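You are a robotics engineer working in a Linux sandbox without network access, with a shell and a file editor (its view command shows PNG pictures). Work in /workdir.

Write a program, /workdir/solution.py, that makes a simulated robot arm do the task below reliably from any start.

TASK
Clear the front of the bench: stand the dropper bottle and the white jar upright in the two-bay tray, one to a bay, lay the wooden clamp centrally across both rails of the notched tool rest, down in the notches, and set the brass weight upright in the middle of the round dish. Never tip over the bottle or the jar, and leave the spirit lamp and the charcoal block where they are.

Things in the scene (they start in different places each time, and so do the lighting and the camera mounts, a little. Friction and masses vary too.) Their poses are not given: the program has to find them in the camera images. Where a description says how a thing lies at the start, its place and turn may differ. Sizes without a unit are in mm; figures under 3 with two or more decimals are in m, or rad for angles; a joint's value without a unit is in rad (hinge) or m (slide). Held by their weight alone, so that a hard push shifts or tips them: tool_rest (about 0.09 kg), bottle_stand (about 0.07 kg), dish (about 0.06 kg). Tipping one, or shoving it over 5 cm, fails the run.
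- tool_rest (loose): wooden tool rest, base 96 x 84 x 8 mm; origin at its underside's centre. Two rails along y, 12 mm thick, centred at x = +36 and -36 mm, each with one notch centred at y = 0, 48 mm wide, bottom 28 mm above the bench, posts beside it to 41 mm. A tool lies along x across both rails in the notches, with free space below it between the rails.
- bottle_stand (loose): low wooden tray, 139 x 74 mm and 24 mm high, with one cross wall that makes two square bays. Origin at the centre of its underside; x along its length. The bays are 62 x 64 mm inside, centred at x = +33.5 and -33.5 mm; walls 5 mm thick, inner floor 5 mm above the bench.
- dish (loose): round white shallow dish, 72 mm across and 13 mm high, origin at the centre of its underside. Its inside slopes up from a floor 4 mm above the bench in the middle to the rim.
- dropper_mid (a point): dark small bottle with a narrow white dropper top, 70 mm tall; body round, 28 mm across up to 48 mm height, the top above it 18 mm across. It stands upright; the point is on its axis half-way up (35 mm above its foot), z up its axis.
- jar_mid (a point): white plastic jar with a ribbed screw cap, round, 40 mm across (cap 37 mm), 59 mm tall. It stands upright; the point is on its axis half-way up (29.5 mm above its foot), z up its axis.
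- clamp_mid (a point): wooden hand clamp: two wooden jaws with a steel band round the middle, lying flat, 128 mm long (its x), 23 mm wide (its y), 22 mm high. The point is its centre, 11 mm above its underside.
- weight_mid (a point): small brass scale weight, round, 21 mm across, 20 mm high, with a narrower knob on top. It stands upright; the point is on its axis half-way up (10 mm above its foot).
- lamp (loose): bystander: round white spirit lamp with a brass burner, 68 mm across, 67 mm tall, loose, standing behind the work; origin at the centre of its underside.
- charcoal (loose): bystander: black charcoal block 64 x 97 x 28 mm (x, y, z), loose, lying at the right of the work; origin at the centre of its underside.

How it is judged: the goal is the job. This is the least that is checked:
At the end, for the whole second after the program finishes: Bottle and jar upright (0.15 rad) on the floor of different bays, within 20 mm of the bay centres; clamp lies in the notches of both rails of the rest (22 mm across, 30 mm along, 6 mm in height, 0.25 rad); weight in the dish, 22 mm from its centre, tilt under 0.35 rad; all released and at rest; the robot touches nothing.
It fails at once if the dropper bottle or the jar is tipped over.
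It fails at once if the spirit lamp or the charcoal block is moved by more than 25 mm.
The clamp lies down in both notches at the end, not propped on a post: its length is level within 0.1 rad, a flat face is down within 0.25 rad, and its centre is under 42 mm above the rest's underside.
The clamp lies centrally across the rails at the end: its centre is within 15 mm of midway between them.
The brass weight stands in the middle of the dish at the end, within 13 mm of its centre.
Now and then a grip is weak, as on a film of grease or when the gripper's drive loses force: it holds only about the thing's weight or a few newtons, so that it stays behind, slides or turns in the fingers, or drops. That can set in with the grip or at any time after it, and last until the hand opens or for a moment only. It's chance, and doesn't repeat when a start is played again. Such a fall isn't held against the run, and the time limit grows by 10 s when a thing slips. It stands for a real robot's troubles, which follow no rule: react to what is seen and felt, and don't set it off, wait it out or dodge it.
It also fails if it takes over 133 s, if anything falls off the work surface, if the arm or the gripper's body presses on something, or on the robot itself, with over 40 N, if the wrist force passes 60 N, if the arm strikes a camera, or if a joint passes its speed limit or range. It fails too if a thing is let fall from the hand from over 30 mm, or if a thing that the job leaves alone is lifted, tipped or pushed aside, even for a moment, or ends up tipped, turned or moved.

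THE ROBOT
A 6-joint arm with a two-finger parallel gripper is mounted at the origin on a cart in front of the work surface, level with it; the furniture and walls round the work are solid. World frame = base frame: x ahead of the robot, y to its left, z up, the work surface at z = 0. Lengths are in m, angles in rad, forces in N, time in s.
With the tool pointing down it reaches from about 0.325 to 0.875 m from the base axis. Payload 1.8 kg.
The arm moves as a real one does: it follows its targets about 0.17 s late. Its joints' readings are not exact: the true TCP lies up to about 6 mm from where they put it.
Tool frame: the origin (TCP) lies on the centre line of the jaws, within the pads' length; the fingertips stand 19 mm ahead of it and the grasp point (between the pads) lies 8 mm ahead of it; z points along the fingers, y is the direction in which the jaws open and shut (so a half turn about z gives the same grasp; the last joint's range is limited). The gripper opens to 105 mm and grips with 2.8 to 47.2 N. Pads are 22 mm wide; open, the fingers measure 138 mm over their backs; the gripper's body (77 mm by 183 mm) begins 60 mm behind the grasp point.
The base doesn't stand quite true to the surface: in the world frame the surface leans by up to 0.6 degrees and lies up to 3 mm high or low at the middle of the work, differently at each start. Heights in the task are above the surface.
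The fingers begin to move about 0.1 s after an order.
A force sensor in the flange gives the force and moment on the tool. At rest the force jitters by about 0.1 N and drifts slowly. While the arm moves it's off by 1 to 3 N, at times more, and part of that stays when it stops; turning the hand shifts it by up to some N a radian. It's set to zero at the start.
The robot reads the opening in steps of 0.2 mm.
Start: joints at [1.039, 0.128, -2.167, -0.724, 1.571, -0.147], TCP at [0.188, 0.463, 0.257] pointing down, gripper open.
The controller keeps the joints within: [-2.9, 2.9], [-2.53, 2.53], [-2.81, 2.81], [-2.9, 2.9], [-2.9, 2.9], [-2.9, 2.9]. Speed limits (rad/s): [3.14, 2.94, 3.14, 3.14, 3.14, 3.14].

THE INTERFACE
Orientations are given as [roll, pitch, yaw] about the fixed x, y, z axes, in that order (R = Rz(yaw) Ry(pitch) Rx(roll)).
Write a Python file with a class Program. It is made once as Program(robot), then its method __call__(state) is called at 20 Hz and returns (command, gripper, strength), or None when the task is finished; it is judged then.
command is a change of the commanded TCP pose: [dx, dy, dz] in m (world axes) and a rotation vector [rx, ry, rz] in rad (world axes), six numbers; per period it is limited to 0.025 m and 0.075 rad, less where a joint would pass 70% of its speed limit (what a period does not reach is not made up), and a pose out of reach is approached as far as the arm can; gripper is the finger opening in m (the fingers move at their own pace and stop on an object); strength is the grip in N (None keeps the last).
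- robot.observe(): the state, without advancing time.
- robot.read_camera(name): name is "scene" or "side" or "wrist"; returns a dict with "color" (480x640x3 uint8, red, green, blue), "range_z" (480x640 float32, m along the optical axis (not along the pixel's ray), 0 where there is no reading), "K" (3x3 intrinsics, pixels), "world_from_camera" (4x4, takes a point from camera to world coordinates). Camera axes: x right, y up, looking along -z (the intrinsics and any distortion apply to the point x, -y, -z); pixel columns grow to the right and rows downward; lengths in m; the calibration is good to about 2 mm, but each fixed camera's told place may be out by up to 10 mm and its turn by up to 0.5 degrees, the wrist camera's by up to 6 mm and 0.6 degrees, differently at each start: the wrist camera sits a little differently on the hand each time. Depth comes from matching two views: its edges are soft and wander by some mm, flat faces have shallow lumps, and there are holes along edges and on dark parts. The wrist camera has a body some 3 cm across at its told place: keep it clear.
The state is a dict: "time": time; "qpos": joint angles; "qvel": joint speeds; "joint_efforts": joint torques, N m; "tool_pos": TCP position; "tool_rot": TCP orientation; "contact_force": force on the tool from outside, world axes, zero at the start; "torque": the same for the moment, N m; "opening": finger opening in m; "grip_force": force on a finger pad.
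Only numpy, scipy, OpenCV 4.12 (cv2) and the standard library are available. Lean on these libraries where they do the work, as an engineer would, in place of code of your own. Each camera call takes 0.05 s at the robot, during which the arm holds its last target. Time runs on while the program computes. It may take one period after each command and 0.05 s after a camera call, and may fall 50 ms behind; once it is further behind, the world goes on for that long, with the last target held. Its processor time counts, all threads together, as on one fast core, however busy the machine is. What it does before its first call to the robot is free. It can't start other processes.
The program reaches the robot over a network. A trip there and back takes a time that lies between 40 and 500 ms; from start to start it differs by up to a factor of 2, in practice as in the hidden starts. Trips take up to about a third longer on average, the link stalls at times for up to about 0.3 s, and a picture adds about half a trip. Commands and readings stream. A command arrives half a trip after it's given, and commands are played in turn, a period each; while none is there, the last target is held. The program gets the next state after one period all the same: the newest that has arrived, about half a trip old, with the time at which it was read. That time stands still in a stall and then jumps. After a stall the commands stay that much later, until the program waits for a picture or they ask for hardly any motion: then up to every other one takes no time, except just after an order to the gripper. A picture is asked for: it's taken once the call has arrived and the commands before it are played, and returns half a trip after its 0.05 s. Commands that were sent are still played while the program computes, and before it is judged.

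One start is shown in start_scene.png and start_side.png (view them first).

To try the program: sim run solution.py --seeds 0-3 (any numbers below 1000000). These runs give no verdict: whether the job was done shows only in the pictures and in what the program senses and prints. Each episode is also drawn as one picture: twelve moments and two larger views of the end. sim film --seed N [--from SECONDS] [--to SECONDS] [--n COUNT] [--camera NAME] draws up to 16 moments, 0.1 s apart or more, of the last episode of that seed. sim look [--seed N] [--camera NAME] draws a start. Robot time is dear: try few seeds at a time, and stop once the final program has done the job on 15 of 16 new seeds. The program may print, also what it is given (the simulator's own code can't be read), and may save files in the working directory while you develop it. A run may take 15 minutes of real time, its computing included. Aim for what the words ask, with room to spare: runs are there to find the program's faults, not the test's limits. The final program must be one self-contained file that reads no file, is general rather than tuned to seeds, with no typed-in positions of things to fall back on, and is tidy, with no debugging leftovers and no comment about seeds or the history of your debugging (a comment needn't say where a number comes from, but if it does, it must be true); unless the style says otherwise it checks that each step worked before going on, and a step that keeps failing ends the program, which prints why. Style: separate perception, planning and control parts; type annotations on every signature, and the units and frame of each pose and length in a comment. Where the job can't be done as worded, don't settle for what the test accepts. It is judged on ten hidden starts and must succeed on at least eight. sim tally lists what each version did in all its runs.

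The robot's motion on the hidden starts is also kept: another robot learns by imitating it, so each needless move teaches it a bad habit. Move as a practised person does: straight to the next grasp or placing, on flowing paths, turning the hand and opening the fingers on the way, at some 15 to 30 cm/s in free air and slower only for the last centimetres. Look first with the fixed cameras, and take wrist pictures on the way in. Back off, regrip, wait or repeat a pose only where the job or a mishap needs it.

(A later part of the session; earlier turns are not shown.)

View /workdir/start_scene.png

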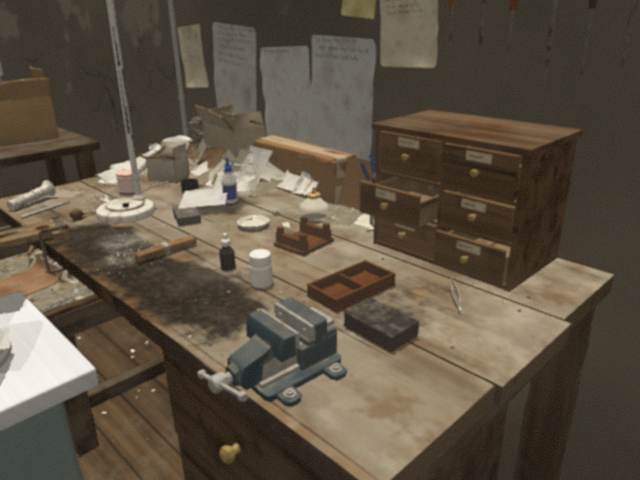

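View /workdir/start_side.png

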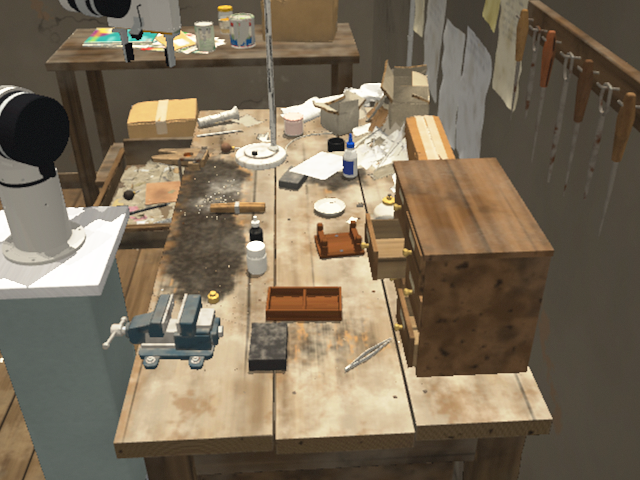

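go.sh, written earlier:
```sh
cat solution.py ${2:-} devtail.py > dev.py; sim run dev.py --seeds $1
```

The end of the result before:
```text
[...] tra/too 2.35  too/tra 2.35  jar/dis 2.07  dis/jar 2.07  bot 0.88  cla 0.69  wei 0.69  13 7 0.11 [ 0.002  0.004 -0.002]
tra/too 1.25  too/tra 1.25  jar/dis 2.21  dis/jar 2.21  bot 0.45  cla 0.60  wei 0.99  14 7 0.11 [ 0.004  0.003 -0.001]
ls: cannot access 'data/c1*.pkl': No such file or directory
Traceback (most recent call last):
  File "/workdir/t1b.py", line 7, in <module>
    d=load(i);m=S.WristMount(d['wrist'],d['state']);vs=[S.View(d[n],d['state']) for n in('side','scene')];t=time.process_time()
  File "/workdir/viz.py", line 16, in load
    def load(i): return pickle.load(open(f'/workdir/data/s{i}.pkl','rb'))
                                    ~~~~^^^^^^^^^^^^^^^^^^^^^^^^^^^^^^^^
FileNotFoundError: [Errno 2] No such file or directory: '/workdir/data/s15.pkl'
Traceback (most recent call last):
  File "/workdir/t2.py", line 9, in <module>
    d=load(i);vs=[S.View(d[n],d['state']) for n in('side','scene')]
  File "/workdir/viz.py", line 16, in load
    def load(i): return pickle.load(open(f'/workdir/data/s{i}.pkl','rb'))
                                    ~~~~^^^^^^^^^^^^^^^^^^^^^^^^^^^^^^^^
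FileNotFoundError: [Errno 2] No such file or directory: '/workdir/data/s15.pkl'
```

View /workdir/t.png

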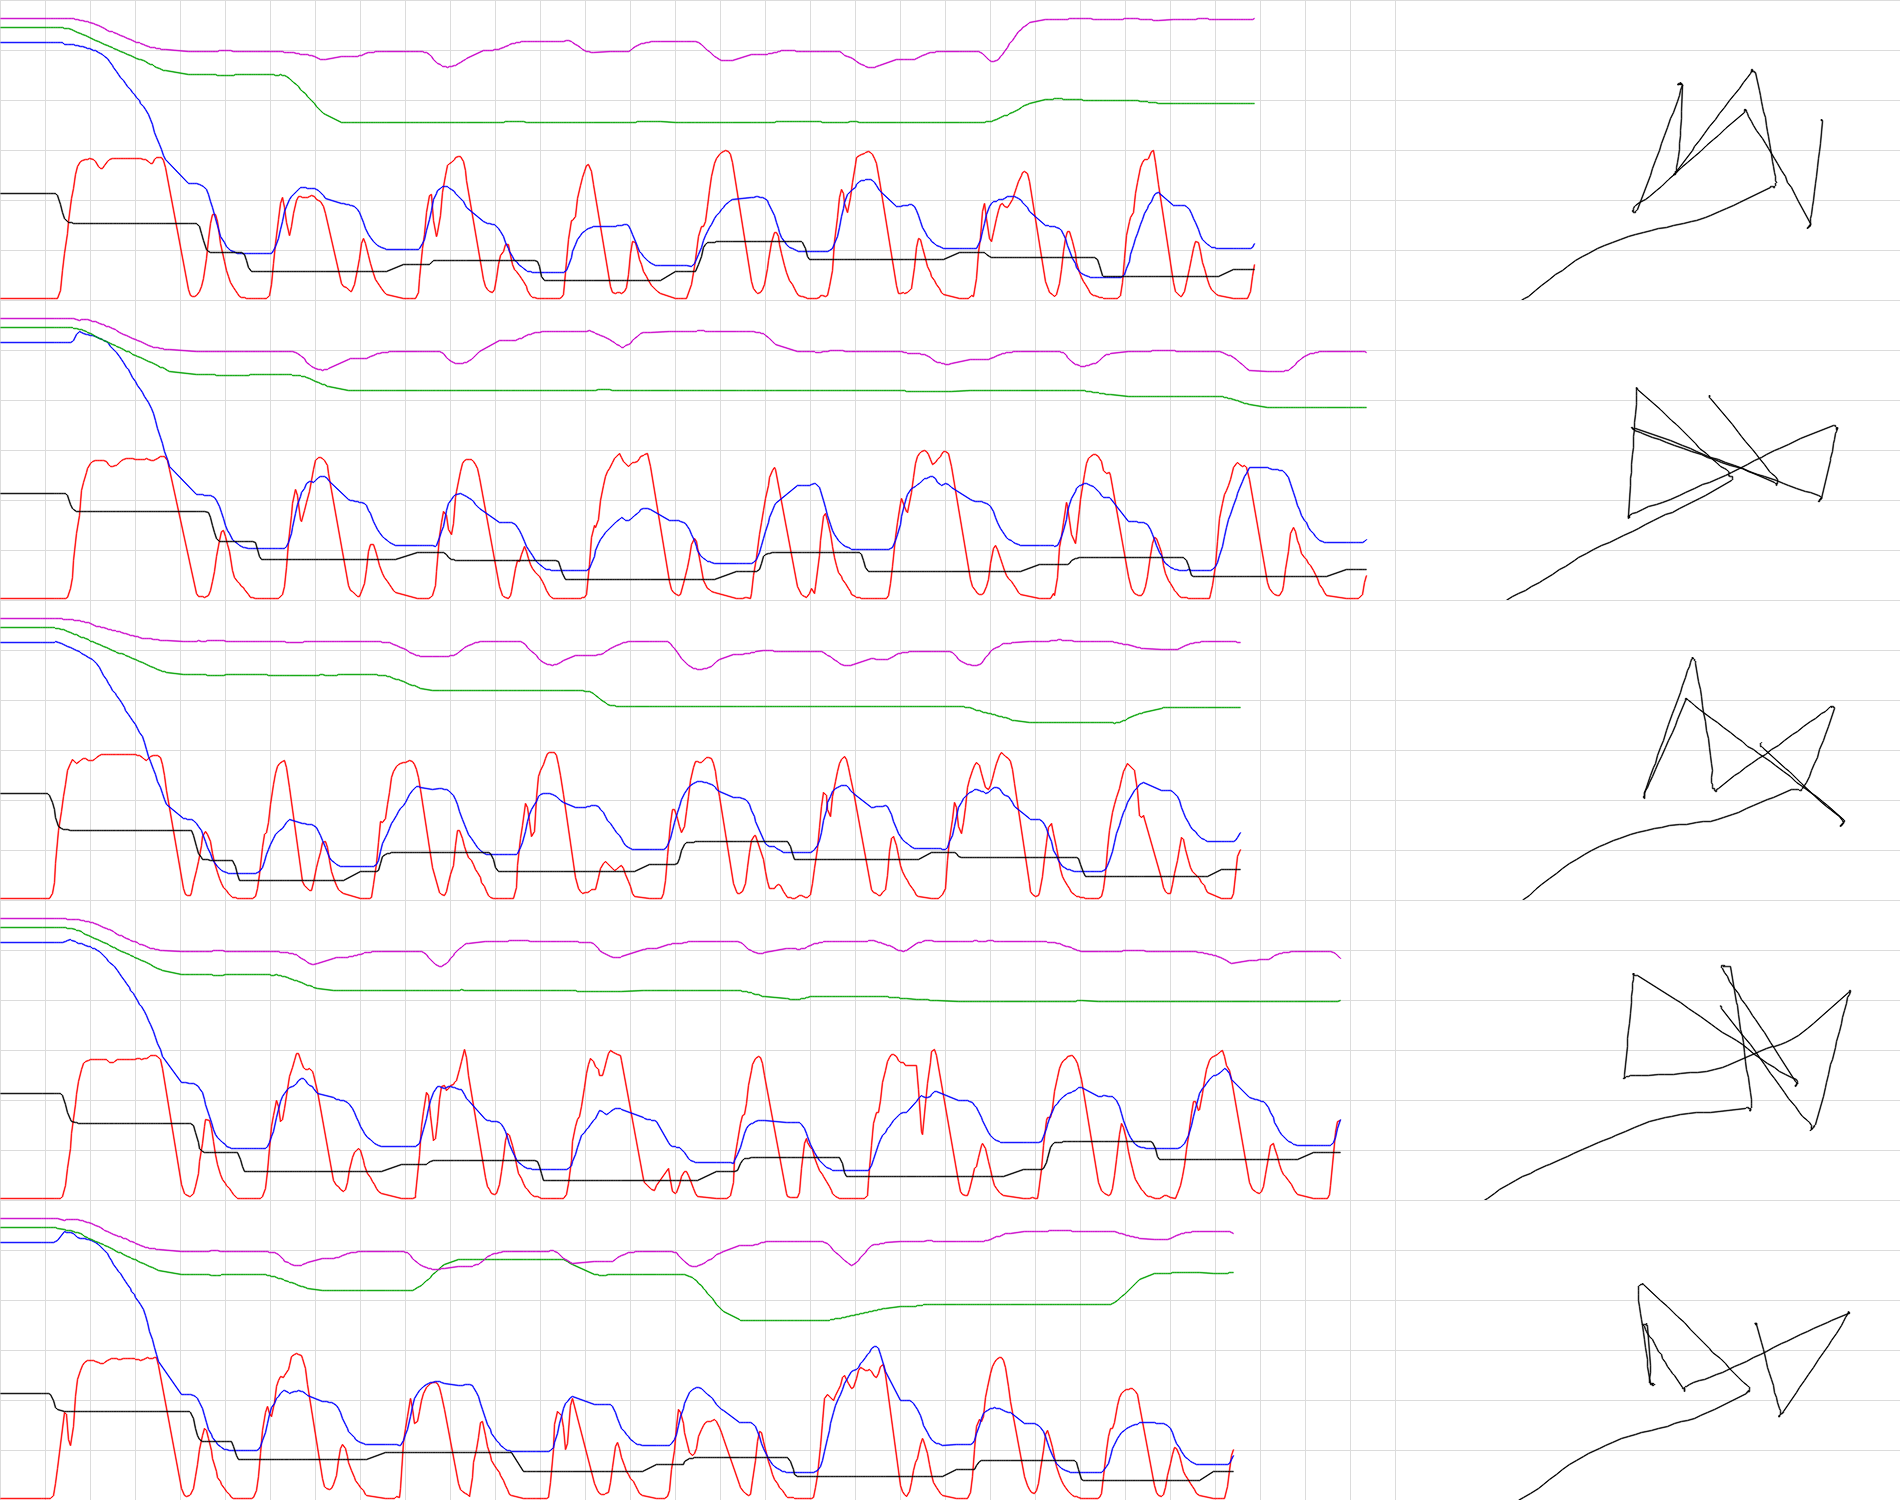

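```bash
cd /workdir; cat cap.py; cat go.sh; cat devtail.py; cat t1b.py; cat t2.py; sim tally | tail -30
```

```bash
cd /workdir; sed -n 1,520p solution.py
```

```bash
cd /workdir; sed -n '521,$p' solution.py | head -330
```

```bash
cd /workdir; sed -n '851,$p' solution.py
```

```text
import numpy as np, pickle, time, os
class Program:
    def __init__(s, robot):
        s.r=robot
        d={}
        d['state']=robot.observe()
        for n in ('scene','side','wrist'):
            d[n]=robot.read_camera(n)
        k=len(os.listdir('/workdir/data'))
        pickle.dump(d,open(f'/workdir/data/c{time.time():.4f}.pkl','wb'))
        for n in ('scene','side','wrist'):
    def __call__(s,state): return None
cat solution.py ${2:-} devtail.py > dev.py; sim run dev.py --seeds $1

# ---------------- development harness ----------------
import pickle as _pk, time as _t
np.set_printoptions(precision=4,suppress=True,linewidth=200)
_P=Program
class _Rob:
    def __init__(s,r,log): s.r=r; s.log=log
    def observe(s): return s.r.observe()
    def read_camera(s,n):
        c=s.r.read_camera(n); s.log['pics'].append((n,c,s.r.observe())); s.log['t0']=_t.process_time(); return c
_LOG={'pics':[],'ticks':[],'ev':[],'t0':None}
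def _say(*a):
    _LOG['ev'].append(' '.join(str(x) for x in a))
_ref=Scene.refine
def _refine(self,view,shape):
    g=self.poses[shape].copy(); r=_ref(self,view,shape); p=self.poses[shape]
    _say('   refine',shape.name,r,p,'d=',((p-g)[:3]*1000).round(1),'ev %.2f %.2f'%view.evidence(shape,p)); return r
Scene.refine=_refine
_ll=locate_load
def locate_load(view,load):
    r=_ll(view,load); _say('   load',load.shape.name,load.pose,None if r is None else (r.pose,'%.2f %.2f'%view.evidence(r.shape,r.pose,True))); return r
_ch=choose
_wv=_P._wrist_view
def _wrist(self):
    v=_wv(self); _LOG.setdefault('scenes',[]).append((len(_LOG['pics'])-1,{k.name:p.copy() for k,p in self.scene.poses.items()}))
    _say('%.2f pic %d'%(self.arm.state['time'],len(_LOG['pics'])-1),self.arm.pose,'bench %.4f open %.4f grip %.1f'%(v.bench_z,self.arm.state['opening'],self.arm.state['grip_force']),self.arm.state['contact_force'].round(1)); return v
_P._wrist_view=_wrist
class Program(_P):
    def __init__(s,robot): super().__init__(_Rob(robot,_LOG))
    def __call__(s,state):
        t=_t.process_time()
        try: r=super().__call__(state)
        except Exception:
            import traceback; traceback.print_exc(); print(traceback.format_exc()); r=None
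        dt=_t.process_time()-(_LOG['t0'] or t); _LOG['t0']=None
        if dt>0.04:_say('   cpu %.3f'%dt)
        _LOG['ticks'].append((state,s.arm._pose.copy(),s.arm.opening,s.arm.bench_z))
        if r is None:
            n='/workdir/runs/r%d.pkl'%(int(_t.time()*1000)%10**8); print(n)
            _LOG['final']={k.name:p for k,p in s.scene.poses.items()}
            for it in ERRANDS:
                if it in s.scene.poses and ERRANDS[it].fixture in s.scene.poses:
                    e=min((s.scene.poses[it]-q for q in s.scene.seats(it)),key=lambda e:np.hypot(e[0],e[1])); print(it.name,(e[:3]*1000).round(1),end='; ')
            print()
            _pk.dump(_LOG,open(n,'wb')); open(n[:-3]+'txt','w').write('\n'.join(_LOG['ev'])+'\n')
        return r
from t1 import *
ims=[];sc=S.Scene();o=S.Scene._search_in_turn
def w(self,sh,*a):
    r=o(self,sh,*a);print('%s %.2f'%('/'.join(s.name[:3] for s in sh),r[0]),end='  ');return r
S.Scene._search_in_turn=w
for i in range(12,40):
    d=load(i);m=S.WristMount(d['wrist'],d['state']);vs=[S.View(d[n],d['state']) for n in('side','scene')];t=time.process_time()
    sc.poses={};sc.clutter=sc.clutter[:0];sc.search(vs,S.SHAPES);print(i,len(sc.poses),'%.2f'%(time.process_time()-t),(m.true-m.told)[:3,3])
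    ims.append(draw(d['side']['color'][...,::-1].copy(),vs[0],sc.poses)[150:370,170:430])
cv2.imwrite('t.png',cv2.resize(np.vstack([np.hstack(ims[i*7:i*7+7]) for i in range(4)]),None,fx=1.1,fy=1.1))
# offline planner exercise on the coarse scenes
from t1 import *
from solution import *
sc=S.Scene()
def summ(r):
    a=Posture(r);return 'T %.1f zmax %.3f pitchmin %.2f lamp %.3f out %.3f'%(len(timed(r,False))*.05,r[:,2].max(),r[:,4].min(),a.clearance(a.elbow,(-.09,.165),LAMP_POINTS).min(),a.wrist[:,0].min())
files=sys.argv[1:] or range(12)
for i in files:
    d=load(i);vs=[S.View(d[n],d['state']) for n in('side','scene')]
    sc.poses={};sc.exact=set();sc.clutter=sc.clutter[:0];sc.search(vs,S.SHAPES)
    sc.sketch_clutter(vs)
    now=np.array([.188,.463,.257,1.186,0]);items=list(ERRANDS);print('--',i)
    while items:
        t=time.process_time();p=plan_next(sc,items,now);t=time.process_time()-t
        if p is None: print('NO PLAN',[(k.name,sc.poses.get(k),plan_grasp(sc,k,now)) for k in items]);break
        it,r=p.item,p.route;g=plan_grasp(sc,it,now);items.remove(it);ld=load_after_grasp(it,sc.poses[it],g.hand);sc.forget(it);ob=sc.obstacles()
        t2=time.process_time();pl=plan_placing(sc,ld,sc.free_seats(it),g.hand,0.2);bx=np.vstack([hand_boxes(2*it.half[1]),ld.box()]);fx=ERRANDS[it].fixture
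        hv=plan_hover(pl.hand,max(2*fx.half[2]-ERRANDS[it].floor+.022,.04),bx,ob);r2=plan_route(g.hand,hv,max(2*it.half[2]-ERRANDS[it].tips,.02),bx,ob,ld);t2=time.process_time()-t2
        print('%-6s %.2fs'%(it.name,t),g.hand,'%.3f c%.2f'%(g.opening,g.cost),summ(r),'\n       %.2fs'%t2,pl.hand,'      c%.2f'%pl.cost,summ(r2) if r2 is not None else 'NO ROUTE')
        sc.poses[it]=np.r_[to_parent(pl.hand,ld.pose[:3]),pl.hand[3],0];sc.exact.add(it);now=pl.hand
    if 0:
        it=items[0];print(sc.poses[ERRANDS[it].fixture])
        for lean in (0.3,0.15,0,-.12,-.22,-.32,-.42):
            for h in grasp_poses(it,sc.poses[it],lean,now):
                if abs(h[3])<1.5:
                    q=[x for x in placing_poses(load_after_grasp(it,sc.poses[it],h),sc.seats(it)[0],0,h) if abs(x[3])<1.5][0]
                    for x,ob in((h,sc.obstacles(it)),(q,sc.obstacles(it,REST))): print(lean,x,Posture(x).possible,'%.2f'%Posture(raised(x,.015)).lean_lacking,clearances(x[None],hand_boxes(.033),ob))
versions 1-2: 15 runs
version 3, dev.py: 2 runs, on seeds 0-1; peak wrist force 6 N, highest fall 0 mm, largest shift of a thing to be left alone 0 mm
version 4, survey2.py: 1 runs, on seeds 0; peak wrist force 1 N, highest fall 0 mm, largest shift of a thing to be left alone 0 mm
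version 5, survey3.py: 1 runs, on seeds 0; peak wrist force 6 N, highest fall 0 mm, largest shift of a thing to be left alone 0 mm
version 6, probe.py: 1 runs, on seeds 0; peak wrist force 1 N, highest fall 0 mm, largest shift of a thing to be left alone 0 mm
version 7, dev.py: 1 runs, on seeds 3; peak wrist force 48 N, highest fall 0 mm, largest shift of a thing to be left alone 0 mm
version 8, dev.py: 2 runs, on seeds 0-1; peak wrist force 7 N, highest fall 0 mm, largest shift of a thing to be left alone 0 mm
version 9, dev.py: 4 runs, on seeds 0-3; peak wrist force 5 N, highest fall 1 mm, largest shift of a thing to be left alone 0 mm
version 10, dev.py: 8 runs, on seeds 2,4-10; peak wrist force 7 N, highest fall 1 mm, largest shift of a thing to be left alone 0 mm
version 11, dev.py: 1 runs, on seeds 12; peak wrist force 16 N, highest fall 0 mm, largest shift of a thing to be left alone 0 mm
version 12, dev.py: 1 runs, on seeds 13; peak wrist force 4 N, highest fall 6 mm, largest shift of a thing to be left alone 0 mm
version 13, dev.py: 1 runs, on seeds 14; peak wrist force 36 N, highest fall 46 mm, largest shift of a thing to be left alone 0 mm
version 14, cap.py: 25 runs, on seeds 100-124; peak wrist force 0 N, highest fall 0 mm, largest shift of a thing to be left alone 0 mm
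The program as it stands hasn't run.
```

```text
"""Clear the front of the bench: bottle and jar to the tray, clamp to the rest, weight to the dish.

The fixed cameras find everything roughly. A wrist picture on the way in to each grasp and each
placing makes that exact, and one taken while the fingers open checks the result.

Units: m, rad, s and N, except that the shape tables are written in mm.
Frames:
  world  the robot's base frame, as its joints tell it.
  bench  the world frame with z measured from the bench top; used unless a comment says otherwise.
  hand   origin at the TCP, x towards the wrist camera, y along the jaws' travel, z up the hand
         (the tool frame after a half turn about its x).
  thing  origin at the middle of the thing's bounding box, z up when it stands, x along its length.
A pose is [x, y, z, yaw, pitch] with the rotation Rz(yaw) Ry(pitch): the jaws' travel stays level.
"""
from __future__ import annotations

import itertools
from collections import Counter
from dataclasses import dataclass
from typing import Any, Callable, Generator, Iterable, Sequence

import cv2
import numpy as np
from scipy import fft
from scipy.ndimage import gaussian_filter1d
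from scipy.optimize import least_squares
from scipy.spatial import KDTree
from scipy.spatial.transform import Rotation

Array = np.ndarray
Pose = np.ndarray  # [x, y, z in m, yaw, pitch in rad]
Command = tuple[Array, float, float]  # TCP step (m and rad, world), opening (m), grip (N)
Steps = Generator[Command, None, Any]

X, Y, Z, YAW, PITCH = range(5)


class Mishap(Exception):
    """A step did not work; it may be tried again."""


class GiveUp(Exception):
    """The job cannot be finished."""


# ======================================================================================
# Geometry and models
# ======================================================================================

def rotation(pose: Pose) -> Array:
    """Rotation matrices (..., 3, 3) of poses (..., 5)."""
    cy, sy = np.cos(pose[..., YAW]), np.sin(pose[..., YAW])
    cp, sp = np.cos(pose[..., PITCH]), np.sin(pose[..., PITCH])
    rows = [cy * cp, -sy, cy * sp, sy * cp, cy, sy * sp, -sp, np.zeros_like(sp), cp]
    return np.stack(rows, -1).reshape(*pose.shape[:-1], 3, 3)


def to_local(pose: Pose, points: Array) -> Array:
    """Points (n, 3) in m, from the parent frame into the frame of each pose (..., 5)."""
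    return (points - pose[..., None, :3]) @ rotation(pose)


def to_parent(pose: Pose, points: Array) -> Array:
    """Points in m, from the frame of one pose into its parent frame."""
    return points @ rotation(pose).T + pose[:3]


def transform(matrix: Array, points: Array) -> Array:
    """Points (..., 3) in m, moved by a 4x4 matrix."""
    return points @ matrix[:3, :3].T.astype(points.dtype) + matrix[:3, 3].astype(points.dtype)


def raised(pose: Pose, height: float) -> Pose:
    """The pose moved up by `height` m."""
    return pose + np.array([0.0, 0.0, height, 0.0, 0.0])


def wrapped(angle: float, period: float = 2 * np.pi) -> float:
    """The equivalent angle nearest zero, rad."""
    return (angle + period / 2) % period - period / 2


def within(points: Array, low: Array, high: Array) -> Array:
    """Which points lie between two corners; m, any one frame."""
    return np.logical_and.reduce([(v > lo) & (v < hi) for v, lo, hi in zip(points.T, low, high)])


def box_distance(x: Array, y: Array, z: Array, box: Array) -> Array:
    """Signed distance in m from points to the box [x0, x1, y0, y1, z0, z1]."""
    gaps = [np.maximum(float(box[2 * i]) - v, v - float(box[2 * i + 1])) for i, v in enumerate((x, y, z))]
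    outside = np.sqrt(sum(np.maximum(gap, 0) ** 2 for gap in gaps))
    return outside + np.minimum(np.maximum(np.maximum(gaps[0], gaps[1]), gaps[2]), 0)


class Shape:
    """A thing's surface, as a union of boxes that is mirrored in x and y or spun about z."""

    SPACING = 0.004  # m between surface samples

    def __init__(self, name: str, colour: str, boxes: Sequence[Sequence[float]]) -> None:
        """Each box is in mm: (x0, x1, y0, y1, top), or (r0, r1, top) for a round thing."""
        self.name, self.colour, self.round = name, colour, len(boxes[0]) == 3
        table = np.array(boxes) / 1000
        # Half extents in m, thing frame.
        self.half = np.array([table[:, 1].max(), table[:, -2].max(), table[:, -1].max() / 2])
        self.boxes = np.array([[*row[:2], *((-1, 1) if self.round else row[2:4]),
                                -self.half[Z], row[-1] - self.half[Z]] for row in table])
        self.boxes[:, [0, 2]] = np.where(self.boxes[:, [0, 2]] == 0, -1, self.boxes[:, [0, 2]])
        self.samples, self.normals = self._sample_surface()  # m and unit vectors, thing frame

    def distance(self, points: Array) -> Array:
        """Signed distance in m from points (..., 3) in the thing frame to the surface."""
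        x, y, z = np.moveaxis(points, -1, 0)
        x, y = (np.hypot(x, y), np.zeros_like(y)) if self.round else (np.abs(x), np.abs(y))
        return np.minimum.reduce([box_distance(x, y, z, box) for box in self.boxes])

    def _sample_surface(self) -> tuple[Array, Array]:
        counts = np.ceil(self.half / self.SPACING).astype(int) + 1
        axes = [(np.arange(-n, n) + 0.45) * self.SPACING for n in counts]
        grid = np.stack(np.meshgrid(*axes), -1).reshape(-1, 3)
        near = grid[np.abs(self.distance(grid)) < self.SPACING / 2]
        normals = np.stack([self.distance(near + d) - self.distance(near - d) for d in 1e-5 * np.eye(3)], -1)
        normals /= np.linalg.norm(normals, axis=1, keepdims=True) + 1e-12
        return near - normals * self.distance(near)[:, None], normals


TRAY = Shape("tray", "red", [(0, 69.5, 0, 37, 5), (0, 69.5, 32, 37, 24), (64.5, 69.5, 0, 37, 24),
                             (0, 2.5, 0, 37, 22)])
REST = Shape("tool rest", "red", [(0, 48, 0, 42, 8), (30, 42, 0, 40, 28), (30, 42, 24, 38, 41)])
DISH = Shape("dish", "white", [(0, 35, 5), (28, 35, 8), (31.5, 36, 12.5)])
JAR = Shape("jar", "white", [(0, 19.5, 38), (0, 18.3, 59)])
BOTTLE = Shape("bottle", "black", [(0, 14, 38), (0, 9, 59), (0, 4, 70)])
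CLAMP = Shape("clamp", "tan", [(0, 63.5, 1.8, 9.5, 20.5), (0, 5, 0, 11.5, 22)])
WEIGHT = Shape("weight", "brass", [(0, 10.5, 13.5), (0, 6, 20)])
SHAPES = (TRAY, REST, JAR, DISH, BOTTLE, CLAMP, WEIGHT)  # in the order they are searched for


@dataclass(frozen=True)
class Errand:
    """Where an item goes and how it is held."""

    fixture: Shape
    seats: tuple[float, ...]  # m along the fixture's x: where the item may go
    floor: float  # m above the fixture's underside: what the item rests on
    tolerance: float  # m from the seat, level: how near counts as done
    tips: float  # m above the item's foot: where the fingertips go
    tilt: float  # rad: the most it may be off level when set down, and still settle


ERRANDS = {
    BOTTLE: Errand(TRAY, (-0.0335, 0.0335), 0.005, 0.017, 0.025, 0.2),
    JAR: Errand(TRAY, (-0.0335, 0.0335), 0.005, 0.015, 0.025, 0.25),
    CLAMP: Errand(REST, (0.0,), 0.028, 0.010, 0.005, 0.7),
    WEIGHT: Errand(DISH, (0.0,), 0.007, 0.008, 0.0062, 0.5),
}

# The hand, in m, hand frame.
FINGERTIP_Z = -0.019
GRASP_Z = -0.008
PAD_HALF_WIDTH = 0.011
PAD_TOP_Z = 0.0273
PAD_THICKNESS = 0.0088
HAND_TOP_Z = 0.27
FULL_OPENING = 0.105

# The arm, in m.
SHOULDER_Z = 0.277  # world frame
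UPPER_ARM = 0.3937
FOREARM = 0.3212
WRIST_LINK = 0.2038  # from the fourth joint's axis to the sixth's
WRIST_OFFSET = 0.0731  # of that link, to the left of the base axis
HAND_LENGTH = 0.1972  # from that link to the TCP

# The desk lamp is part of the furniture. Its head hangs at elbow height, above what the fixed cameras
# show; these corners of its underside (m, world frame) were surveyed with the wrist camera.
LAMP_HEAD = np.array([[0.328, 0.096, 0.586], [0.384, 0.152, 0.586], [0.161, 0.372, 0.586], [0.105, 0.320, 0.586]])


def hand_boxes(opening: float) -> Array:
    """Fingers, their slides, body, camera and wrist as boxes that reach to the top of the hand; m, hand frame."""
    inner, outer = opening / 2, opening / 2 + 0.0165
    return np.array([[-PAD_HALF_WIDTH, PAD_HALF_WIDTH, inner, outer, FINGERTIP_Z, HAND_TOP_Z],
                     [-PAD_HALF_WIDTH, PAD_HALF_WIDTH, -outer, -inner, FINGERTIP_Z, HAND_TOP_Z],
                     [-0.025, 0.025, -outer - 0.022, outer + 0.022, 0.050, HAND_TOP_Z],
                     [-0.039, 0.039, -0.092, 0.092, 0.063, HAND_TOP_Z],
                     [0.030, 0.099, -0.028, 0.012, 0.116, HAND_TOP_Z],
                     [-0.055, 0.055, -0.055, 0.055, 0.150, HAND_TOP_Z]])


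def hand_matrix(state: dict[str, Any]) -> Array:
    """The 4x4 world-from-hand matrix of a robot state."""
    matrix = np.eye(4)
    matrix[:3, :3] = Rotation.from_euler("xyz", state["tool_rot"]).as_matrix() * [1, -1, -1]
    matrix[:3, 3] = state["tool_pos"]
    return matrix


@dataclass(frozen=True)
class Load:
    """An item between the fingers."""

    shape: Shape
    pose: Pose  # hand frame

    def box(self) -> Array:
        """Its bounding box, with the space it sweeps from above; m, hand frame."""
        points = to_parent(self.pose, self.shape.samples)
        low, high = points.min(0), points.max(0)
        return np.array([low[X], high[X], low[Y], high[Y], low[Z], HAND_TOP_Z])


# ======================================================================================
# Perception
# ======================================================================================

# The part of the room that is looked at: m, bench frame.
REGION_LOW = np.array([0.25, -0.42, -0.04])
REGION_HIGH = np.array([0.82, 0.42, 0.30])
# The part of that in which things are searched for: m, bench frame.
WORK_LOW = np.array([0.30, -0.36])
WORK_HIGH = np.array([0.72, 0.26])
VOTE_CELL = np.array([0.005, 0.005, 0.008])  # m: the search grid, from the region's corner and the bench top
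VOTE_SHAPE = (120, 180, 12)  # cells
CLUTTER_CELL = 0.006  # m


def nearest_depth(depth: Array) -> Array:
    """The least reading in m among each pixel's neighbours."""
    return cv2.erode(np.where(depth > 0, depth, np.float32(9)), np.ones((5, 5), np.uint8))


def camera_points(picture: dict[str, Any], stride: int) -> tuple[Array, Array]:
    """Every `stride`-th pixel as a point (m, camera frame), and which are clear of depth edges."""
    depth, intrinsics = picture["range_z"], picture["K"].astype(np.float32)
    jump = cv2.dilate(depth, np.ones((5, 5), np.uint8)) - nearest_depth(depth)
    depth, jump = depth[::stride, ::stride], jump[::stride, ::stride]
    rows, columns = (np.arange(n, dtype=np.float32) * stride for n in depth.shape)
    points = np.stack([(columns - intrinsics[0, 2]) / intrinsics[0, 0] * depth,
                       (intrinsics[1, 2] - rows[:, None]) / intrinsics[1, 1] * depth, -depth], -1)
    return points.reshape(-1, 3), ((depth > 0) & (jump < 0.045 * depth)).ravel()


def levelling(points: Array, pivot: Array) -> Array:
    """The 4x4 bench-from-world matrix that turns the bench top level about `pivot` (m, world)."""
    low = points[np.abs(points[:, Z]) < 0.025]
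    if len(low) < 500:
        raise Mishap("the bench top is not in the picture")
    low = low[::len(low) // 3000 + 1].astype(float) - pivot
    design = np.c_[low[:, :2], np.ones(len(low))]
    plane = np.array([0.0, 0.0, np.percentile(low[:, Z], 35)])
    for band in (0.008, 0.005, 0.003, 0.002, 0.002):
        flat = np.abs(low[:, Z] - design @ plane) < band
        plane = np.linalg.lstsq(design[flat], low[flat, Z], rcond=None)[0]
    matrix = np.eye(4)
    matrix[:3, :3] = Rotation.from_rotvec([-plane[1], plane[0], 0]).as_matrix()
    matrix[:3, 3] = np.array([pivot[X], pivot[Y], -plane[2]]) - matrix[:3, :3] @ pivot
    return matrix


def colour_classes(colours: Array, heights: Array) -> dict[str, Array]:
    """Which points (RGB, m above the bench) are of each class; the bench's colour cancels the lighting."""
    logs = np.log(colours.astype(np.float32) + 4)
    bench = logs[np.abs(heights) < 0.003][::7]
    red, green, blue = (logs - np.median(bench[bench[:, 1] >= np.median(bench[:, 1])], axis=0)).T
    warm, yellow = red - green, green - blue
    neutral = (warm < 0.0) & (warm > -0.17) & (yellow < -0.02)
    dark = (green < -0.8) & (warm < 0.12) & (warm > -0.2)
    white, up = neutral & (green > -0.8), heights > 0.005
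    return {"red": (warm > 0.08) & (yellow < 1.05 * warm) & (heights > 0.001),
            "tan": up & (yellow > 0.07) & (yellow > 1.05 * warm) & (yellow < 2.6 * warm),
            "brass": up & (yellow > 0.13) & (yellow > 2.6 * warm),
            "white": white & (heights > 0.001),
            "black": up & (dark | white & (heights > 0.042)),  # with the bottle's white top
            "plain": neutral | dark}


class WristMount:
    """Where the wrist camera really sits, measured from the open fingers in its picture."""

    def __init__(self, picture: dict[str, Any], state: dict[str, Any]) -> None:
        """`picture` and `state` are taken with the arm at rest and the hand open."""
        self.told = np.linalg.inv(hand_matrix(state)) @ picture["world_from_camera"]  # hand from camera
        points, good = camera_points(picture, 1)
        points = transform(self.told, points[good & (points[:, Z] > -0.2)])
        errors = [self._finger_error(points, side, state["opening"]) for side in (-1, 1)]
        error = np.mean(errors, axis=0)  # m, hand frame
        if not np.linalg.norm(error) < 0.015:
            raise GiveUp("the wrist camera does not show the fingers where they should be")
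        self.true = self.told.copy()  # hand from camera
        self.true[:3, 3] -= error

    @staticmethod
    def _finger_error(points: Array, side: int, opening: float) -> Array:
        """How far three faces of one finger appear from where they are; m, hand frame."""
        x, y, z = (points[points[:, Y] * side > 0.03] * [1, side, 1]).T
        shank = (z > 0.038) & (z < 0.055)
        behind = np.percentile(x[shank], 85) - x
        inner = np.median(y[shank & (behind > 0.004) & (behind < 0.014)])
        front = np.median(x[(z > -0.005) & (z < 0.018) & (y > inner - 0.005) & (y < inner + 0.003)])
        top = np.median(z[(y > inner - 0.006) & (y < inner - 0.002) & (z > 0.015)
                          & (x > front - 0.018) & (x < front - 0.003)])
        return np.array([front - PAD_HALF_WIDTH, side * (inner - opening / 2 - PAD_THICKNESS), top - PAD_TOP_Z])


class View:
    """One picture as coloured points above the bench top."""

    def __init__(self, picture: dict[str, Any], state: dict[str, Any], mount: WristMount | None = None) -> None:
        """`mount` is given for a wrist picture."""
        self.depth, self.intrinsics = picture["range_z"], picture["K"]
        self.nearest = nearest_depth(self.depth)
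        if mount is None:
            stride, camera, hand = 1, picture["world_from_camera"], hand_matrix(state)
            pivot, margin = np.r_[(WORK_LOW + WORK_HIGH) / 2, 0], 0.04
        else:
            stride, hand = 2, picture["world_from_camera"] @ np.linalg.inv(mount.told)
            camera, pivot, margin = hand @ mount.true, hand[:3, 3], 0.002
        points, good = camera_points(picture, stride)
        areas = (points[:, Z] * stride / self.intrinsics[0, 0]) ** 2
        points = transform(camera, points)
        kept = np.flatnonzero((areas > 0) & within(points, REGION_LOW, REGION_HIGH))
        level = levelling(points[kept], pivot)
        self.camera, self.hand = level @ camera, level @ hand  # bench from camera, bench from hand
        self.bench_z = hand[Z, 3] - self.hand[Z, 3]  # m, world: the bench top under the TCP

        points = transform(level, points[kept])
        colours = cv2.blur(picture["color"], (3, 3))[::stride, ::stride].reshape(-1, 3)[kept]
        classes = colour_classes(colours, points[:, Z])
        above = np.flatnonzero(points[:, Z] > 0.003)
        local = self.in_hand_frame(points[above]).T
        from_hand = np.ones(len(points))
        from_hand[above] = np.minimum.reduce([box_distance(*local, box) for box in hand_boxes(state["opening"])])
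        others = from_hand > margin
        self.points = points[others]  # m, bench frame
        self.areas = areas[kept[others]]  # m^2 that each point covers
        self.solid = good[kept[others]] & (from_hand[others] > margin + 0.012)  # not on a blurred edge
        self.classes = {name: mask[others] for name, mask in classes.items()}

    def in_hand_frame(self, points: Array) -> Array:
        """Points in m, from the bench frame into the hand frame."""
        return transform(np.linalg.inv(self.hand), points)

    def points_like(self, shape: Shape) -> Array:
        """The points (m, bench frame) whose colour could be that of `shape`, in light or in shade."""
        colour = "plain" if shape.colour in ("white", "black") else shape.colour
        return self.points[self.classes[colour] & (self.points[:, Z] > 0.003)]

    def obstacle_points(self, height: float) -> Array:
        """The trustworthy points (m, bench frame) over `height` m above the bench."""
        return self.points[self.solid & (self.points[:, Z] > height)]

    def depth_beyond(self, points: Array, depths: Array) -> Array:
        """How far in m a depth image of this view sees past each point (bench frame); NaN if unknown."""
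        x, y, z = transform(np.linalg.inv(self.camera), points).T
        depth = np.maximum(-z, 1e-3)
        columns = np.rint(self.intrinsics[0, 2] + self.intrinsics[0, 0] * x / depth).astype(int)
        rows = np.rint(self.intrinsics[1, 2] - self.intrinsics[1, 1] * y / depth).astype(int)
        inside = (rows >= 0) & (rows < self.depth.shape[0]) & (columns >= 0) & (columns < self.depth.shape[1])
        read = np.where(inside, depths[rows * inside, columns * inside], 0)
        return np.where((read > 0) & (read < 9), read - depth, np.nan)

    def evidence(self, shape: Shape, pose: Pose, in_hand: bool = False) -> tuple[float, float]:
        """The shares of the surface facing the camera that are seen there, and seen not to be."""
        points, normals = to_parent(pose, shape.samples), shape.normals @ rotation(pose).T
        if in_hand:
            points, normals = transform(self.hand, points), normals @ self.hand[:3, :3].T
        sight = self.camera[:3, 3] - points
        facing = np.sum(sight * normals, axis=1) > 0.45 * np.linalg.norm(sight, axis=1)
        seen = np.abs(self.depth_beyond(points[facing], self.depth)) < 0.004
        missing = self.depth_beyond((points - 0.0015 * normals)[facing], self.nearest) > 0.004
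        return float(seen.mean()), float(missing.mean())

    def confirms(self, shape: Shape, pose: Pose, in_hand: bool = False) -> bool:
        """Whether the picture shows the thing at this pose (bench frame, or hand frame)."""
        seen, missing = self.evidence(shape, pose, in_hand)
        return seen > 0.25 and missing < 0.25 * seen


def fit(shape: Shape, points: Array, guess: Pose, offsets: dict[int, Iterable[float]]) -> Pose:
    """The pose, in the points' frame, that lays the surface through most of them.

    `offsets` names the pose's free coordinates and the changes (m or rad) to start from.
    """
    free = list(offsets)
    steps = np.array(list(itertools.product(*offsets.values())))
    starts = np.tile(guess, (len(steps), 1))
    starts[:, free] += steps
    few = points[::len(points) // 120 + 1]
    costs = np.minimum(np.abs(shape.distance(to_local(starts.astype(np.float32), few))), 0.005).sum(1)
    pose = starts[np.argmin(costs + 0.01 * np.abs(steps[:, :2]).sum(1))]
    many = points[::len(points) // 500 + 1].astype(float)
    scale = np.array([0.001, 0.001, 0.001, 0.02, 0.02])[free]

    def residuals(change: Array) -> Array:
        moved = pose.copy()
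        moved[free] += change * scale
        return np.r_[shape.distance(to_local(moved, many)) * 1000, 0.1 * change]

    best = least_squares(residuals, np.zeros(len(free)), loss="cauchy", f_scale=1.2, x_scale=2.0,
                         ftol=1e-3, xtol=1e-3, max_nfev=15)
    pose[free] += best.x * scale
    return pose


def spread(limit: float, count: int) -> Array:
    """`count` values from -limit to +limit."""
    return np.linspace(-limit, limit, count)


def fit_standing(shape: Shape, points: Array, guess: Pose) -> Pose:
    """Fit a thing that stands as it should, within some 2 cm of the guess."""
    pose = guess * [1, 1, 1, 1, 0]
    # The second, narrow pass gets a fit off the wrong face of a thin wall.
    for reach, count, turn in ((0.018, 7, 0.15), (0.0045, 5, 0.045)):
        offsets: dict[int, Iterable[float]] = {X: spread(reach, count), Y: spread(reach, count)}
        if shape in ERRANDS:
            offsets[Z] = [0.0]
        if not shape.round:
            offsets[YAW] = spread(turn, 5)
        pose = fit(shape, points, pose, offsets)
    return pose


def fit_tumbled(shape: Shape, points: Array, guess: Pose) -> Pose:
    """Fit an item that may lie or lean any way near the guess."""
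    centre = np.median(points, axis=0)
    start = np.array([centre[X], centre[Y], centre[Z] - 0.7 * shape.half[Y], guess[YAW], 0.0])
    pitches = [0.5, 1.0, np.pi / 2, 2.1] if shape.round else spread(0.6, 7)
    yaws = np.arange(16) * np.pi / 8 if shape.round else spread(0.4, 5)
    return fit(shape, points, start, {X: spread(0.006, 3), Y: spread(0.006, 3), Z: [0.0], YAW: yaws, PITCH: pitches})


def locate_load(view: View, load: Load) -> Load | None:
    """The item as it now sits between the fingers, or None if it is not there."""
    shape = load.shape
    points = view.in_hand_frame(view.points_like(shape))
    points = points[(np.abs(points[:, Y]) < shape.half[Y] + 0.002)
                    & (np.linalg.norm(points, axis=1) < 2 * shape.half.max() + 0.02)]
    if len(points) < 30:
        return None
    near = points[shape.distance(to_local(load.pose, points)) < 0.008]
    if len(near) > 30:
        pose = fit(shape, near, load.pose, {X: [0.0], Z: spread(0.004, 5)})
        if view.evidence(shape, pose, in_hand=True)[1] < 0.05 and view.confirms(shape, pose, in_hand=True):
            return Load(shape, pose)
    pose = fit(shape, points, load.pose,
               {X: spread(0.008, 3), Z: np.arange(-0.04, 0.01, 0.005), PITCH: spread(1.5, 21)})
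    return Load(shape, pose) if view.confirms(shape, pose, in_hand=True) else None


def vote_grid(points: Array, areas: Array) -> Array:
    """The areas (m^2) of points (m, bench frame) summed in the cells of the search grid."""
    cells = ((points - REGION_LOW * [1, 1, 0]) / VOTE_CELL).astype(int)
    low = cells[:, Z] < VOTE_SHAPE[Z]
    index = np.ravel_multi_index(cells[low].T, VOTE_SHAPE, mode="clip")
    return np.bincount(index, areas[low], np.prod(VOTE_SHAPE)).reshape(VOTE_SHAPE).astype(np.float32)


class Finder:
    """Searches whole pictures for one thing, by correlating its shape with points of its colour."""

    def __init__(self, shape: Shape) -> None:
        self.shape = shape
        yaws = [0.0] if shape.round else np.arange(24) * np.pi / 24
        standing = [[0, 0, shape.half[Z], yaw, 0] for yaw in yaws]
        lying = [[0, 0, shape.half[X], yaw, np.pi / 2] for yaw in np.arange(8) * np.pi / 4]
        self.poses = np.array(standing + (lying if shape.round and shape in ERRANDS else []))  # bench frame
        self.spectra = np.stack([np.conj(fft.rfft2(self._template(pose), axes=(0, 1))) for pose in self.poses])

    def _template(self, pose: Pose) -> Array:
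        """Weights for a pose. A point of the right colour counts for it if on the shape and against
        it if close by; the first layer counts points of other colours within the outline against it."""
        axes = [fft.fftfreq(count, 1 / count) for count in VOTE_SHAPE[:2]] + [np.arange(VOTE_SHAPE[Z]) + 0.5]
        grid = np.stack(np.meshgrid(*axes, indexing="ij"), -1) * VOTE_CELL
        distance = self.shape.distance(to_local(pose, grid))
        outside = distance.min(axis=2, keepdims=True)
        weights = np.clip((0.011 - distance) / 0.005, -2, 1) * (outside < 0.03)
        weights *= np.where(weights > 0, np.clip(grid[..., Z] / 0.04, 0.2, 1) if pose[Z] > 0.025 else 1, 1)
        return np.dstack([-1.0 * (outside < 0.001), weights]).astype(np.float32)

    def search(self, own: Array, foreign: Array, fallen: bool) -> tuple[float, Pose]:
        """The best score, about 1 for a full view, and the rough pose (bench frame) that has it.

        `own` and `foreign` are the vote grids of the thing's colour and of all others. A thing that
        may have `fallen` is also looked for on its side, and on top of other things.
        """
        first, last = ((np.array([WORK_LOW, WORK_HIGH]) - REGION_LOW[:2]) / VOTE_CELL[:2]).astype(int)
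        best, found = -np.inf, np.zeros(5)
        for lift in (0, 2, 3) if fallen else (0,):  # layers
            layers = lift + int(2 * self.shape.half[Z] / VOTE_CELL[Z]) + 1
            votes = np.dstack([foreign[..., :layers].sum(2), np.roll(own, -lift, axis=2)])
            products = np.einsum("pijk,ijk->pij", self.spectra, fft.rfft2(votes, axes=(0, 1)))
            scores = fft.irfft2(products, VOTE_SHAPE[:2])[:, first[X]:last[X], first[Y]:last[Y]]
            scores[(self.poses[:, PITCH] != 0) & (not fallen)] = 0
            if scores.max() > best:
                index, *cell = np.unravel_index(scores.argmax(), scores.shape)
                place = REGION_LOW[:2] + (first + cell + 0.5) * VOTE_CELL[:2]
                best, found = scores.max(), raised(np.r_[place, self.poses[index, Z:]], lift * VOTE_CELL[Z])
        return float(best / (len(self.shape.samples) * Shape.SPACING ** 2 / 4)), found


def highest_points(points: Array, rank: int) -> Array:
    """The `rank`-th highest point in each cell of the bench that has that many; m, bench frame."""
    cells = ((points[:, :2] - REGION_LOW[:2]) / CLUTTER_CELL).astype(int) @ [1000, 1]
    order = np.argsort(cells - points[:, Z].astype(float))
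    _, first, counts = np.unique(cells[order], return_index=True, return_counts=True)
    return points[order[first[counts >= rank] + rank - 1]]


class Scene:
    """What is known of the bench: the things' poses, and everything else as obstacle points."""

    def __init__(self) -> None:
        self.finders = {shape: Finder(shape) for shape in SHAPES}
        self.poses: dict[Shape, Pose] = {}  # bench frame; a thing that is lost or in the hand has none
        self.exact: set[Shape] = set()  # things whose pose comes from a wrist picture
        self.moved: set[Shape] = set()  # items that the hand has touched
        self.clutter = np.zeros((0, 3), np.float32)  # m, bench frame
        self.bystanders = KDTree(self.clutter[:, :2])  # the clutter as it was at the start
```

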